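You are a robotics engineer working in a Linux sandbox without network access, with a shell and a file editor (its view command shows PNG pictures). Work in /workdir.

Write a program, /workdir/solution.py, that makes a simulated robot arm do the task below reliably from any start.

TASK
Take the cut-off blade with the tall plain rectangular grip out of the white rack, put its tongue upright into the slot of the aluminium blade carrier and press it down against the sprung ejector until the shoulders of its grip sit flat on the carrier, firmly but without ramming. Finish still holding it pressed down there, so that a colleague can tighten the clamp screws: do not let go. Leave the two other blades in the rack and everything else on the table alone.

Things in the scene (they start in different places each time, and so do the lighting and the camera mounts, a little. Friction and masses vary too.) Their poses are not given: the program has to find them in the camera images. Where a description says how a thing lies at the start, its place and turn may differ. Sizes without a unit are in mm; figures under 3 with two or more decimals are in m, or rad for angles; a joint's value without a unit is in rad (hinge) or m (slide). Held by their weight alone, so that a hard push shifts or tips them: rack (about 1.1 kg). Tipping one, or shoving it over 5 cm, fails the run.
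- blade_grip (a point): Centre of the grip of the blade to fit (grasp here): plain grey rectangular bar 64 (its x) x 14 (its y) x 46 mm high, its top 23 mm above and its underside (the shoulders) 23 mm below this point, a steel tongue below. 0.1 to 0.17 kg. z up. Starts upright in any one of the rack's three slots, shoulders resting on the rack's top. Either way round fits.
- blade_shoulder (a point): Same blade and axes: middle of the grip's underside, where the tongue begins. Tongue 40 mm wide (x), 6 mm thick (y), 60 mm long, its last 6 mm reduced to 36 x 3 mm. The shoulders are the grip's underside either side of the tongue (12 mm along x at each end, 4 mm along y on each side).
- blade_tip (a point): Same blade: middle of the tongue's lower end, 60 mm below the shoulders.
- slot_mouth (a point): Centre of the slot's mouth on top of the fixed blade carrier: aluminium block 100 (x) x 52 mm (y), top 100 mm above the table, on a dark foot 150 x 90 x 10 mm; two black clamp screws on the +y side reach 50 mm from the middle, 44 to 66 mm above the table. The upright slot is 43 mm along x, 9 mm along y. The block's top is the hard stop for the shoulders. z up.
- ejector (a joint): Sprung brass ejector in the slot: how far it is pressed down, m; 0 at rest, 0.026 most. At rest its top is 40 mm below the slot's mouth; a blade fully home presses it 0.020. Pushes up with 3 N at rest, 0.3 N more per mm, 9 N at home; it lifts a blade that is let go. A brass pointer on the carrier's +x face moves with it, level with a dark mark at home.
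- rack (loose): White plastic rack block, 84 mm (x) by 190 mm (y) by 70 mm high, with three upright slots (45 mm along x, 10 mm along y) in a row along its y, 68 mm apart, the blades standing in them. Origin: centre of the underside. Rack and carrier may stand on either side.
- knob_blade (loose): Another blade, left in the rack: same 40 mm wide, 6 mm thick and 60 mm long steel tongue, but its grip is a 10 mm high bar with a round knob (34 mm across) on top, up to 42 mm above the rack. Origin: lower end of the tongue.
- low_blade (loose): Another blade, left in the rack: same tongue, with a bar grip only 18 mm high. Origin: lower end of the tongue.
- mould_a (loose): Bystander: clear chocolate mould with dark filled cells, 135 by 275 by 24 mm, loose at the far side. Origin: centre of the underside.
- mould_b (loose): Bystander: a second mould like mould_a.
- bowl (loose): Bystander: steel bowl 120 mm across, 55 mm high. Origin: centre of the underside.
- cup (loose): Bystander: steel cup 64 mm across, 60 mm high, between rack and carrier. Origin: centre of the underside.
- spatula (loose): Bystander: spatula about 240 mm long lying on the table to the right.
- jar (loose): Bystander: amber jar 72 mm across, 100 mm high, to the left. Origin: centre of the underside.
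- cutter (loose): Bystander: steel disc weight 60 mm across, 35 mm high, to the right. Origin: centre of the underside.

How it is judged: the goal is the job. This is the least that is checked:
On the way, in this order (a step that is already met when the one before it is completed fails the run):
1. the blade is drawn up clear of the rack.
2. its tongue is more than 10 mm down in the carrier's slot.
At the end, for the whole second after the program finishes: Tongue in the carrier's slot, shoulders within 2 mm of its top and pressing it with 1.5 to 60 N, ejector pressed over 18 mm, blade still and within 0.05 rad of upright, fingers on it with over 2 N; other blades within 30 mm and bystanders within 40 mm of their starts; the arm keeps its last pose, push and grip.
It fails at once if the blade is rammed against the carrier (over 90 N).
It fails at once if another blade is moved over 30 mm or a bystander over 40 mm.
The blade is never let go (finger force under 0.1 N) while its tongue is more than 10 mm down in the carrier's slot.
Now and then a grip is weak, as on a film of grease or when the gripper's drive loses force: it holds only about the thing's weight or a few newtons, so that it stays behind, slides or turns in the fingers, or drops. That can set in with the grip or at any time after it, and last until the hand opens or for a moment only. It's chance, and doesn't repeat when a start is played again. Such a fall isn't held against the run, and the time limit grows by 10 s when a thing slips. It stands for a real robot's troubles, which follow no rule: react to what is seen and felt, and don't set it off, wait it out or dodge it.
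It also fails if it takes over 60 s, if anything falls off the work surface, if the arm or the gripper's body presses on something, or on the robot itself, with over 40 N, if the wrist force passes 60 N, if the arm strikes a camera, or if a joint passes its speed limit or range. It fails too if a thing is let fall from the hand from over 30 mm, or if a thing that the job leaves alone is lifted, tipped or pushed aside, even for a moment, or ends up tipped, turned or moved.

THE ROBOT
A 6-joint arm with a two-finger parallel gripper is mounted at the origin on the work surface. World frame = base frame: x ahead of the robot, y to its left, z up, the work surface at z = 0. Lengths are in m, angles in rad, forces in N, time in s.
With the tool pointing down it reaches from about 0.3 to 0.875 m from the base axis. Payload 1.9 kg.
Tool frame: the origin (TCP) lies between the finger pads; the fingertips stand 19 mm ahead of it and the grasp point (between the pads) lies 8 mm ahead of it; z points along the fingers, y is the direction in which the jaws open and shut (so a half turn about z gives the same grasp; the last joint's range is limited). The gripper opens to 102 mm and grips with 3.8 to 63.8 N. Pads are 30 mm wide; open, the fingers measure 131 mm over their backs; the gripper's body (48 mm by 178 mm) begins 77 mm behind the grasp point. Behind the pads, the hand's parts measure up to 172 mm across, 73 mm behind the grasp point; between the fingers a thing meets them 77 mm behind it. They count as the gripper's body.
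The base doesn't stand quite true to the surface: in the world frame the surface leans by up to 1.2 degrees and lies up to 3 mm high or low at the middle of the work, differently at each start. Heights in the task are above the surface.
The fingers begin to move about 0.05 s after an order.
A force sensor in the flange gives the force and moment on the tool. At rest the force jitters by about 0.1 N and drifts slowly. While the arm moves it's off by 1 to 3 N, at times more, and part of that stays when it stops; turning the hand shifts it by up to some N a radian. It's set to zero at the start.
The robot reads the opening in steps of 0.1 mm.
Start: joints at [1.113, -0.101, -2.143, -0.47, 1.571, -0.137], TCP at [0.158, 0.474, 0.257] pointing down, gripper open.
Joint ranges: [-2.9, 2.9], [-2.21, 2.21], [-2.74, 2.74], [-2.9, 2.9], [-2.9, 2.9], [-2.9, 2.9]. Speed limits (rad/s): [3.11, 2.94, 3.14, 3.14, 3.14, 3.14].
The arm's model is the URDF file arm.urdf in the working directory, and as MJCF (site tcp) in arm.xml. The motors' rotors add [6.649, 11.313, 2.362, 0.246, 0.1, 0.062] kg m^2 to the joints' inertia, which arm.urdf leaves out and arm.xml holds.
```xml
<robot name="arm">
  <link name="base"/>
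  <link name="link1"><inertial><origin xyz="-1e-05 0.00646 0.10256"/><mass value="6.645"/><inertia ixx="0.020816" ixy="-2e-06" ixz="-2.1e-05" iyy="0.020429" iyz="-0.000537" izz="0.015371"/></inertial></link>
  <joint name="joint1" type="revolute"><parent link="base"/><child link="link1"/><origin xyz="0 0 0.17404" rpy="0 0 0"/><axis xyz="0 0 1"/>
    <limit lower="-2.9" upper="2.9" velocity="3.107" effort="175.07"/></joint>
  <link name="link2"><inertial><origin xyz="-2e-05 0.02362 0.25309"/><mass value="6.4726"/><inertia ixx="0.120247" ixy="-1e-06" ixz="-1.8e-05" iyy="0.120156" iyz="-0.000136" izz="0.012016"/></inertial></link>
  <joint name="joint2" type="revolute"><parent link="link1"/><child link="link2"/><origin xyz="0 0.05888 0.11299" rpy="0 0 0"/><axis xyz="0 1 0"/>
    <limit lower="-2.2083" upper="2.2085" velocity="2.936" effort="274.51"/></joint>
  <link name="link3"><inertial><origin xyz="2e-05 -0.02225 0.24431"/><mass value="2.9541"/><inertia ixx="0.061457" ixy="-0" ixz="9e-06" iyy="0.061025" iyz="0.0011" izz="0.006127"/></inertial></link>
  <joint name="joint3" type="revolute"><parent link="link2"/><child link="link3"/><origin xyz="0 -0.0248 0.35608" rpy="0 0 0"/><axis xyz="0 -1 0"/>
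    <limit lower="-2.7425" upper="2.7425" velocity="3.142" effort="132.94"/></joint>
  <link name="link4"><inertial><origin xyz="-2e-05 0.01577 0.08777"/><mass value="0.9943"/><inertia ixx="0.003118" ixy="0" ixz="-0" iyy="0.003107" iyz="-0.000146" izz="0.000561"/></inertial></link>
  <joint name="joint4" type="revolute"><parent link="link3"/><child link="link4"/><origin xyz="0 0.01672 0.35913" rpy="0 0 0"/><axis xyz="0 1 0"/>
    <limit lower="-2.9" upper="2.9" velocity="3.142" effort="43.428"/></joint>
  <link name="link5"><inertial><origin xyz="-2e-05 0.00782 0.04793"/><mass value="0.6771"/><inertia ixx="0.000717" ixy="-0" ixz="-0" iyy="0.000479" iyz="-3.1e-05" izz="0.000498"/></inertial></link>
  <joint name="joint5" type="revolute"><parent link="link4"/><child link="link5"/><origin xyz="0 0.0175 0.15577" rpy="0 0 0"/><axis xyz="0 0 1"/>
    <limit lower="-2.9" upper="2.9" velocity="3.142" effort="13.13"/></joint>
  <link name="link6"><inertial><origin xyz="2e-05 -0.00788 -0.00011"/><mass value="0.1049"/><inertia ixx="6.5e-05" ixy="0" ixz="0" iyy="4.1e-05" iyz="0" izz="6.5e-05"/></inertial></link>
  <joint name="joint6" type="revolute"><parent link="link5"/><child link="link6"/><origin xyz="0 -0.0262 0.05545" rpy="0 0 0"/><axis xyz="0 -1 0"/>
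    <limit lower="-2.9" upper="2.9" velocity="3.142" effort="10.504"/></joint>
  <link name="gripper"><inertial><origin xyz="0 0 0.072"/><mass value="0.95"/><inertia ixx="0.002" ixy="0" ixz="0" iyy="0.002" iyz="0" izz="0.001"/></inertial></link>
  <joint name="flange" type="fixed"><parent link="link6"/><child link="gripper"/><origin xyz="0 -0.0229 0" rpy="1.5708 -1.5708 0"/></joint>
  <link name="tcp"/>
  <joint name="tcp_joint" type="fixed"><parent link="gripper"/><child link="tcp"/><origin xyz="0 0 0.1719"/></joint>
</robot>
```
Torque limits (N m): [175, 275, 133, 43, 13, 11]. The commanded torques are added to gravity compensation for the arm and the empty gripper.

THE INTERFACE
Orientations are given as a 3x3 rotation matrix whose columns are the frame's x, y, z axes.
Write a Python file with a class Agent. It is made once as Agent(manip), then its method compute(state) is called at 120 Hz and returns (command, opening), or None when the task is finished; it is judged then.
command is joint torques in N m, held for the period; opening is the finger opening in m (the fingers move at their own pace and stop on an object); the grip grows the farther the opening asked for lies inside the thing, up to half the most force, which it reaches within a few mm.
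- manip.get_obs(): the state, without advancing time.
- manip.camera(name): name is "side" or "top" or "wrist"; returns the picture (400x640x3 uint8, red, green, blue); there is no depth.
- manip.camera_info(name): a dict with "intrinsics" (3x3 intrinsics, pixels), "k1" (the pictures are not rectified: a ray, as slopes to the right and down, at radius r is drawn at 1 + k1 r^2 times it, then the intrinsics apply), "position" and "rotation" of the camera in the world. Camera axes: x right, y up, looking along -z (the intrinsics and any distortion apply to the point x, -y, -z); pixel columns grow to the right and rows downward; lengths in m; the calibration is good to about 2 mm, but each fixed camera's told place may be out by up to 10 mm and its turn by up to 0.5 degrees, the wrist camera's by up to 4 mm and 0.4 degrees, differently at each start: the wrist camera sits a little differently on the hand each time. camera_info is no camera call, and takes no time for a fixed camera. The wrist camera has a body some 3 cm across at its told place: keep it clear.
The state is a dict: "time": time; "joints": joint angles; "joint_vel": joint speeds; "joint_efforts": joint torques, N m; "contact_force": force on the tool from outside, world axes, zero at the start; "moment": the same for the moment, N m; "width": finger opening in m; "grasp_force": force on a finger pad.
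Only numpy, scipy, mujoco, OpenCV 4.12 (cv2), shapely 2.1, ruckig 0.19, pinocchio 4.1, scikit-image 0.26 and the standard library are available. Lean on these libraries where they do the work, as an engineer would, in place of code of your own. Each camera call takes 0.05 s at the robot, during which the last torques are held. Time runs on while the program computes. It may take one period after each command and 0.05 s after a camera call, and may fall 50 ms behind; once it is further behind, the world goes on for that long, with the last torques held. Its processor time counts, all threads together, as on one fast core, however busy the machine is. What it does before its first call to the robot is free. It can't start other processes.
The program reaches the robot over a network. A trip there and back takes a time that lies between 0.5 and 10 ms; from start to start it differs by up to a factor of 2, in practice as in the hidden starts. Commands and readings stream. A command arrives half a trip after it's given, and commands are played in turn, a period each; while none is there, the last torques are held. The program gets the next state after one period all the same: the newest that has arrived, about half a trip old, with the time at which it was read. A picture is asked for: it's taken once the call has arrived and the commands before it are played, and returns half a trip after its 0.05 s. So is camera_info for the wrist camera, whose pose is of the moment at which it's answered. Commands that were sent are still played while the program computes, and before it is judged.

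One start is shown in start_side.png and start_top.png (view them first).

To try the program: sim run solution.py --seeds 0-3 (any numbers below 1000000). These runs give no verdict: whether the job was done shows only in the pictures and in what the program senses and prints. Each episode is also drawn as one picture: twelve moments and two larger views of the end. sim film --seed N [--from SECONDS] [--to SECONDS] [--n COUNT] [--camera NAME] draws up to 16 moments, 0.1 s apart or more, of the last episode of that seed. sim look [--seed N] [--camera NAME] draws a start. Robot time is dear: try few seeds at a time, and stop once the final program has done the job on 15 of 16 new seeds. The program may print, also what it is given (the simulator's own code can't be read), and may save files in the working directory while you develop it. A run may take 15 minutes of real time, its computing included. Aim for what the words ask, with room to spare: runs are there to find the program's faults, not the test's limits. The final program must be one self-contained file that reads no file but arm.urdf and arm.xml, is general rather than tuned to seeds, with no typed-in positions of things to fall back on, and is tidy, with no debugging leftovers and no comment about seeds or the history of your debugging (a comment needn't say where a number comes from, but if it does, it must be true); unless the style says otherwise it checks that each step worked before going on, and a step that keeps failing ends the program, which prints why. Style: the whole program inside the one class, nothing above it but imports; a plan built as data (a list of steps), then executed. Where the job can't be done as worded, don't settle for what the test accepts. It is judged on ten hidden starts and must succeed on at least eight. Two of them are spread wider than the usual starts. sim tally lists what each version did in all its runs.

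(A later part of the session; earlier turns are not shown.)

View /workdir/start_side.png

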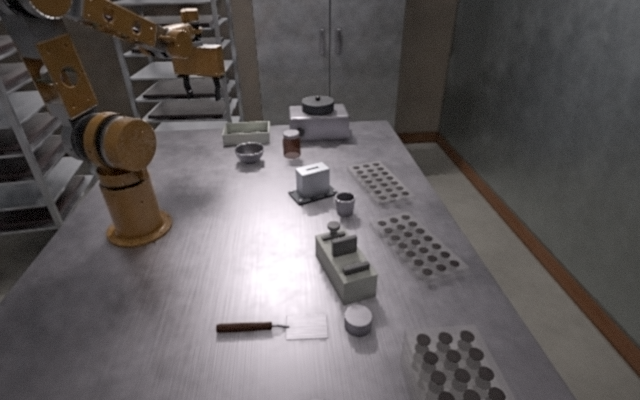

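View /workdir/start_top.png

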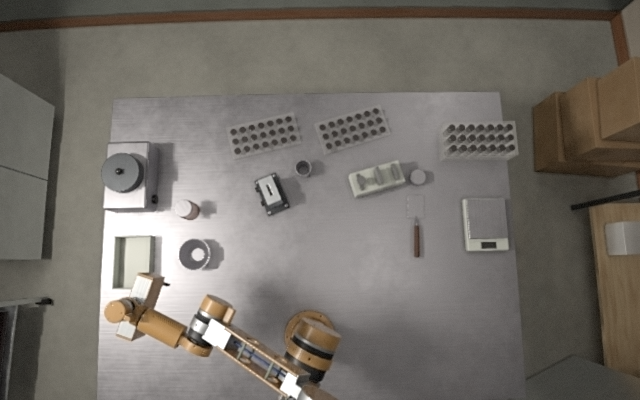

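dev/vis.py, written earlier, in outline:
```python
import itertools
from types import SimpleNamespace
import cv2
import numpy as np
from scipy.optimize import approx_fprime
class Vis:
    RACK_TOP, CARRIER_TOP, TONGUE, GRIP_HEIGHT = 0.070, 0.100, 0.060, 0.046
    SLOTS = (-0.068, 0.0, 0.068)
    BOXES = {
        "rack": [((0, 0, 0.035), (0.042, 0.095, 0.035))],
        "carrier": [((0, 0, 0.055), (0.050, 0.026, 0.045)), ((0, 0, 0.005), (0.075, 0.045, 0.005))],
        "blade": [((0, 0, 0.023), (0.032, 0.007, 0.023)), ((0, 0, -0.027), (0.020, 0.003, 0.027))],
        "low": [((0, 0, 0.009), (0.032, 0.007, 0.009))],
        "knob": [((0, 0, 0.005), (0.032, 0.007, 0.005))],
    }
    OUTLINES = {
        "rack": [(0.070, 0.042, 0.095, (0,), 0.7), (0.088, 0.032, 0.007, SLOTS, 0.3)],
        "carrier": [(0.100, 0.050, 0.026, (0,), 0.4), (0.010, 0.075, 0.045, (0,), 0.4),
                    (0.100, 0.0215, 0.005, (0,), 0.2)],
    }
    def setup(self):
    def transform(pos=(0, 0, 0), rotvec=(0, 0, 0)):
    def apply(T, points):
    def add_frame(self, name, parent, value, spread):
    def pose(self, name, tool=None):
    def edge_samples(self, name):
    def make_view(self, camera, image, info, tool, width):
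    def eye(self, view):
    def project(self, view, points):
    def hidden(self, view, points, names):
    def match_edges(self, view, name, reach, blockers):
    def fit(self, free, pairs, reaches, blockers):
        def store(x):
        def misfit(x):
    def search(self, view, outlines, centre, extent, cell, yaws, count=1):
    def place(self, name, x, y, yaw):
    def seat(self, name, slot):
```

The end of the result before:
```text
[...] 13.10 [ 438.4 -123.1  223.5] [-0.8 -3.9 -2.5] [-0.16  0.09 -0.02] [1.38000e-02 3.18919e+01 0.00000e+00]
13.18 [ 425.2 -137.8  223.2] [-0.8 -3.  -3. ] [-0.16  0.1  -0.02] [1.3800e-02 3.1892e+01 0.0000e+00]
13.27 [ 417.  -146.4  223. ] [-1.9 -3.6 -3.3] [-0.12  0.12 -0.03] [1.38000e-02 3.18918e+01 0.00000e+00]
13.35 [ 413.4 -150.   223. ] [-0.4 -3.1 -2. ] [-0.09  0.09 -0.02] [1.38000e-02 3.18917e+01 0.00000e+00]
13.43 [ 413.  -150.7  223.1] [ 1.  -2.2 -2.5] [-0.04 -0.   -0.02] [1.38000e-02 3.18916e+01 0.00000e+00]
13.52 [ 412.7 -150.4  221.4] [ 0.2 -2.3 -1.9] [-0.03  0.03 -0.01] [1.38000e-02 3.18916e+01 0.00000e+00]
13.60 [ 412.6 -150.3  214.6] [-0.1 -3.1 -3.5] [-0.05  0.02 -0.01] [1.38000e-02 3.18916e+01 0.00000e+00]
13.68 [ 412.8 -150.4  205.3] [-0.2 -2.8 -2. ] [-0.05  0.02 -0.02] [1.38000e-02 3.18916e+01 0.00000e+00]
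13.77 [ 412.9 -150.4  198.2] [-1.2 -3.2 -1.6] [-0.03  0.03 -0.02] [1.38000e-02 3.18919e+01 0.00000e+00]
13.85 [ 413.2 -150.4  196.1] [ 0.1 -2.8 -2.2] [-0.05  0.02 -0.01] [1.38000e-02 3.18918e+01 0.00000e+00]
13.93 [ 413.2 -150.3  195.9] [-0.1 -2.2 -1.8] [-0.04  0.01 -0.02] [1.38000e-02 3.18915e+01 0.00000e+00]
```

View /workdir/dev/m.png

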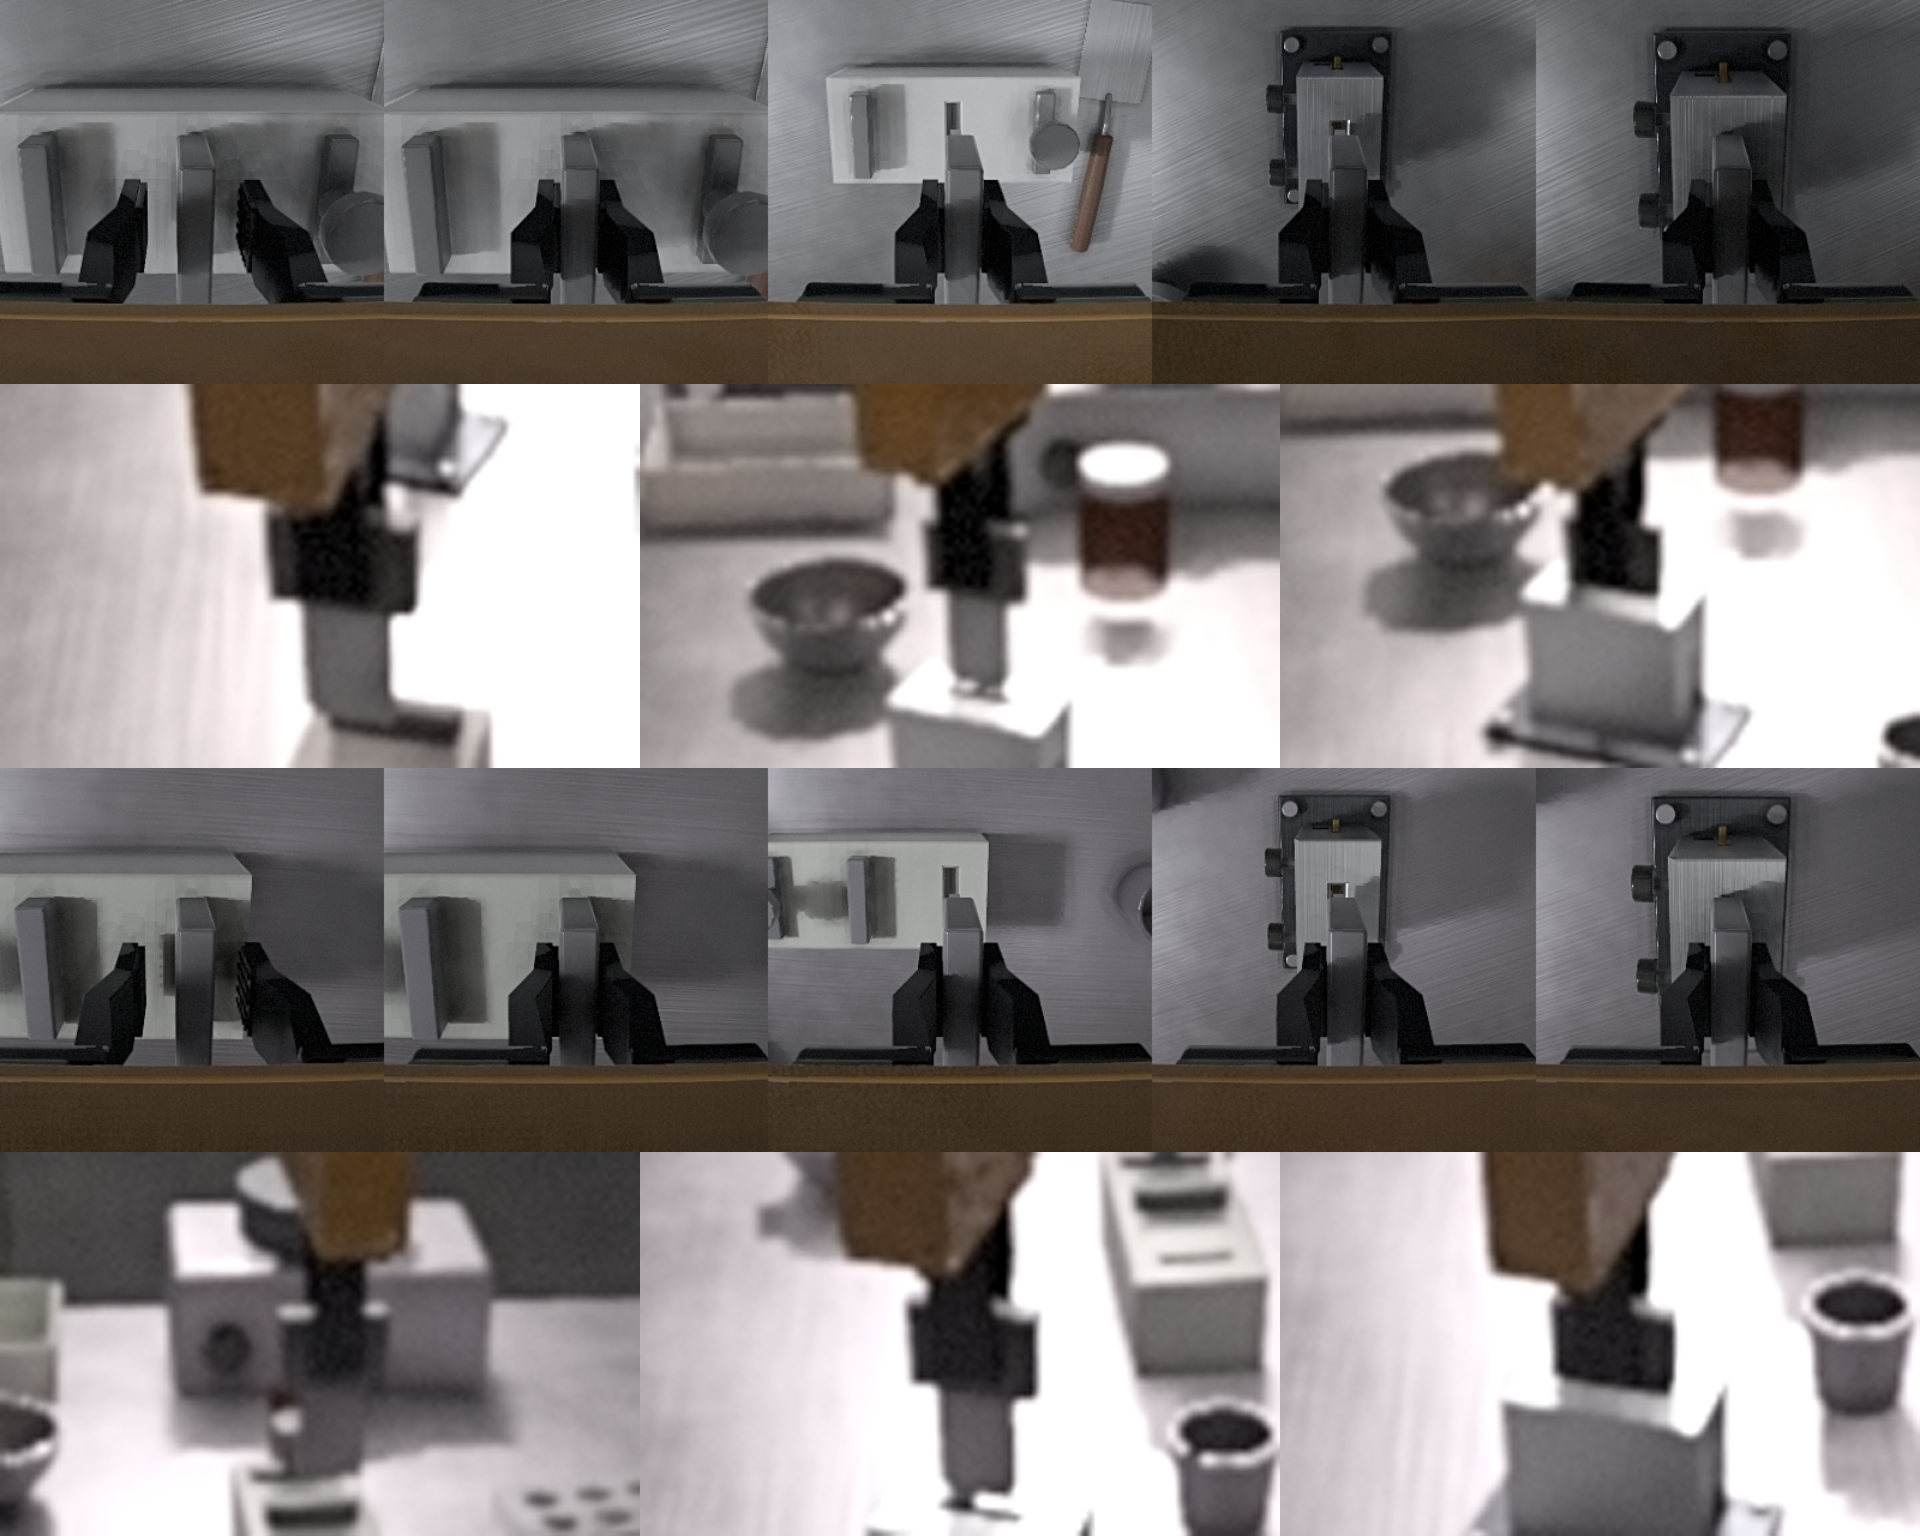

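```bash
cd /workdir; cat > dev/t2.py <<'E'
import sys,pickle,time; sys.path.insert(0,'dev')
from vis import *
np.set_printoptions(precision=2,suppress=True,linewidth=200)
out=[]
for f in ('269283','256277'):
    d=pickle.load(open(f'dev/r_{f}.pkl','rb')); V=Vis();V.setup()
    for k,(p,v) in d['frames'].items():
        if k in V.frames: V.frames[k].value=v.copy()
        else: V.add_frame(k,p,v,(0.02,0.02,0.003,0,0,.2) if p=='surface' else (.002,.0015,0,0,0,.03))
    vs=[V.make_view(v['camera'],v['image'],v['info'],v['tool'],v['width']) for v in d['views']]
    W=[v for v in vs if v.camera=='wrist']; Sd=[v for v in vs if v.camera=='side']
    al=['carrier','rack','blade','low','knob']
    for n,views in (('carrier',W[1:4]+W[10:]),('rack',W[4:10])):
        v0=V.frames[n].value.copy()
        for v in views:
            s=V.fit([n],[(v,n)],(4,3,2),[n]); print(n,round(s,2),(V.frames[n].value-v0)*1e3); V.frames[n].value=v0.copy()
    V.fit(['side'],[(v,n) for v in Sd for n in ('rack','carrier')],(8,6,4,3,2),['rack','carrier']); print('side',V.frames['side'].value*1e3)
    for i,v in enumerate(W[7:]):
        for side in (0,1):
            if side and i<2: continue
            V.add_frame('grip','tool',(0,0,0,0,0,0),(.004,.001,.006,0,.05,0.01)); V.add_frame('blade','grip',(0,0,.033,np.pi,0,0),np.zeros(6))
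            pairs=[(v,'blade')]+([(Sd[i-2],'blade')] if side else [])
            s=V.fit(['grip'],pairs,(4,3,2,2),['blade','carrier','rack']); print('hand',i,side,round(s,2),V.frames['grip'].value*1e3,np.sqrt(np.diag(V.cov))*1e3)
        out.append(V.draw(v)[320:700,500:820])
cv2.imwrite('dev/m.png',np.vstack([np.hstack(out[:5]),np.hstack(out[5:])]))
E
python dev/t2.py
```

View /workdir/dev/m.png

```text
carrier 0.73 [-0.22 -0.75 -0.64  0.    0.   -9.15]
carrier 0.79 [-0.33  0.37 -0.45  0.    0.    0.87]
carrier 0.85 [ 0.08 -0.11 -1.38  0.    0.   -0.5 ]
carrier 0.74 [ -0.89   0.17  -1.06   0.     0.   -11.1 ]
carrier 0.79 [-0.52  0.8   0.32  0.    0.   -4.28]
rack 0.82 [-0.12 -0.11  0.22  0.    0.    0.72]
rack 0.82 [ 0.3  -0.18  0.63  0.    0.    0.14]
rack 0.79 [-0.03  0.02  0.43  0.    0.   -0.55]
rack 0.81 [ 0.05  0.37  0.51  0.    0.   -2.79]
rack 0.8 [ 0.05  0.36  0.47  0.    0.   -2.9 ]
rack 0.85 [ 0.16 -0.12  0.76  0.    0.   -1.5 ]
side [-6.52  4.37 12.92 -6.21 -1.59 -8.62]
hand 0 0 0.9 [-2.5  -0.37  3.63  0.    1.38  2.15] [ 1.15  0.28  3.06 39.29  8.39]
hand 1 0 0.84 [ -2.36  -0.25   2.12   0.   -10.28  -0.03] [ 1.34  0.42  3.85 41.71  9.56]
hand 2 0 0.8 [-2.29 -0.27  3.53  0.   15.01 -0.54] [ 1.24  0.36  3.75 12.05  9.46]
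hand 2 1 0.64 [-1.71 -0.3   1.74  0.   11.48 -0.65] [ 0.55  0.34  1.53 10.52  9.41]
hand 3 0 0.88 [-1.1  -0.6   1.23  0.   10.15 -3.12] [ 1.09  0.34  3.4  11.22  9.39]
hand 3 1 0.72 [ 0.14 -0.67 -2.81  0.    6.01 -2.66] [ 0.56  0.31  1.35 10.14  9.27]
hand 4 0 0.92 [-0.89 -0.63  0.37  0.   -3.87 -2.39] [ 1.03  0.34  3.32 18.87  9.42]
hand 4 1 0.68 [ 0.07 -0.71 -2.74  0.   -8.5  -2.73] [ 0.7   0.31  2.07 18.1   9.31]
carrier 0.86 [ 0.02 -0.07  0.3   0.    0.   -0.48]
carrier 0.79 [-0.48  0.3  -2.62  0.    0.   -0.73]
carrier 0.88 [ 0.03  0.04 -0.11  0.    0.    0.06]
carrier 0.79 [-0.    0.07 -0.2   0.    0.    1.14]
carrier 0.76 [-0.11  0.03 -0.83  0.    0.   -0.5 ]
rack 0.84 [-0.08 -0.31 -0.11  0.    0.   -0.61]
rack 0.79 [ 0.22 -0.01  0.45  0.    0.    0.  ]
rack 0.89 [-0.19  0.57 -0.96  0.    0.    0.43]
rack 0.71 [-0.11 -0.19  0.17  0.    0.    1.32]
rack 0.74 [-0.15 -0.19  0.13  0.    0.    0.87]
rack 0.83 [ 0.2  -0.1   0.6   0.    0.   -1.25]
side [ 3.89  6.84 25.18  0.11  7.65 -0.64]
hand 0 0 0.83 [ -0.37   0.12  -0.27   0.   -10.55  -3.69] [ 0.86  0.21  2.86 14.97  7.44]
hand 1 0 0.73 [-0.71  0.12  0.74  0.   -7.99  0.41] [ 1.51  0.46  4.22 46.44  9.61]
hand 2 0 0.79 [-0.97 -0.21  1.76  0.   -4.46 -0.91] [ 1.11  0.38  3.74 14.51  9.54]
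hand 2 1 0.7 [-0.97 -0.17  2.62  0.    3.82 -1.57] [0.48 0.35 1.29 9.18 9.48]
hand 3 0 0.64 [-1.78  0.09  1.86  0.   15.05  0.44] [ 1.23  0.41  3.9  11.26  9.57]
hand 3 1 0.68 [ -0.87  -0.34  -2.16   0.   -14.14  -1.99] [ 0.51  0.31  1.27 10.24  9.34]
hand 4 0 0.92 [-0.6  -0.16 -2.06  0.    8.94 -0.87] [ 0.91  0.32  3.02 16.37  9.22]
hand 4 1 0.73 [ -0.7   -0.21  -3.9    0.   -19.66  -0.34] [ 0.57  0.3   1.64 17.5   9.25]
```

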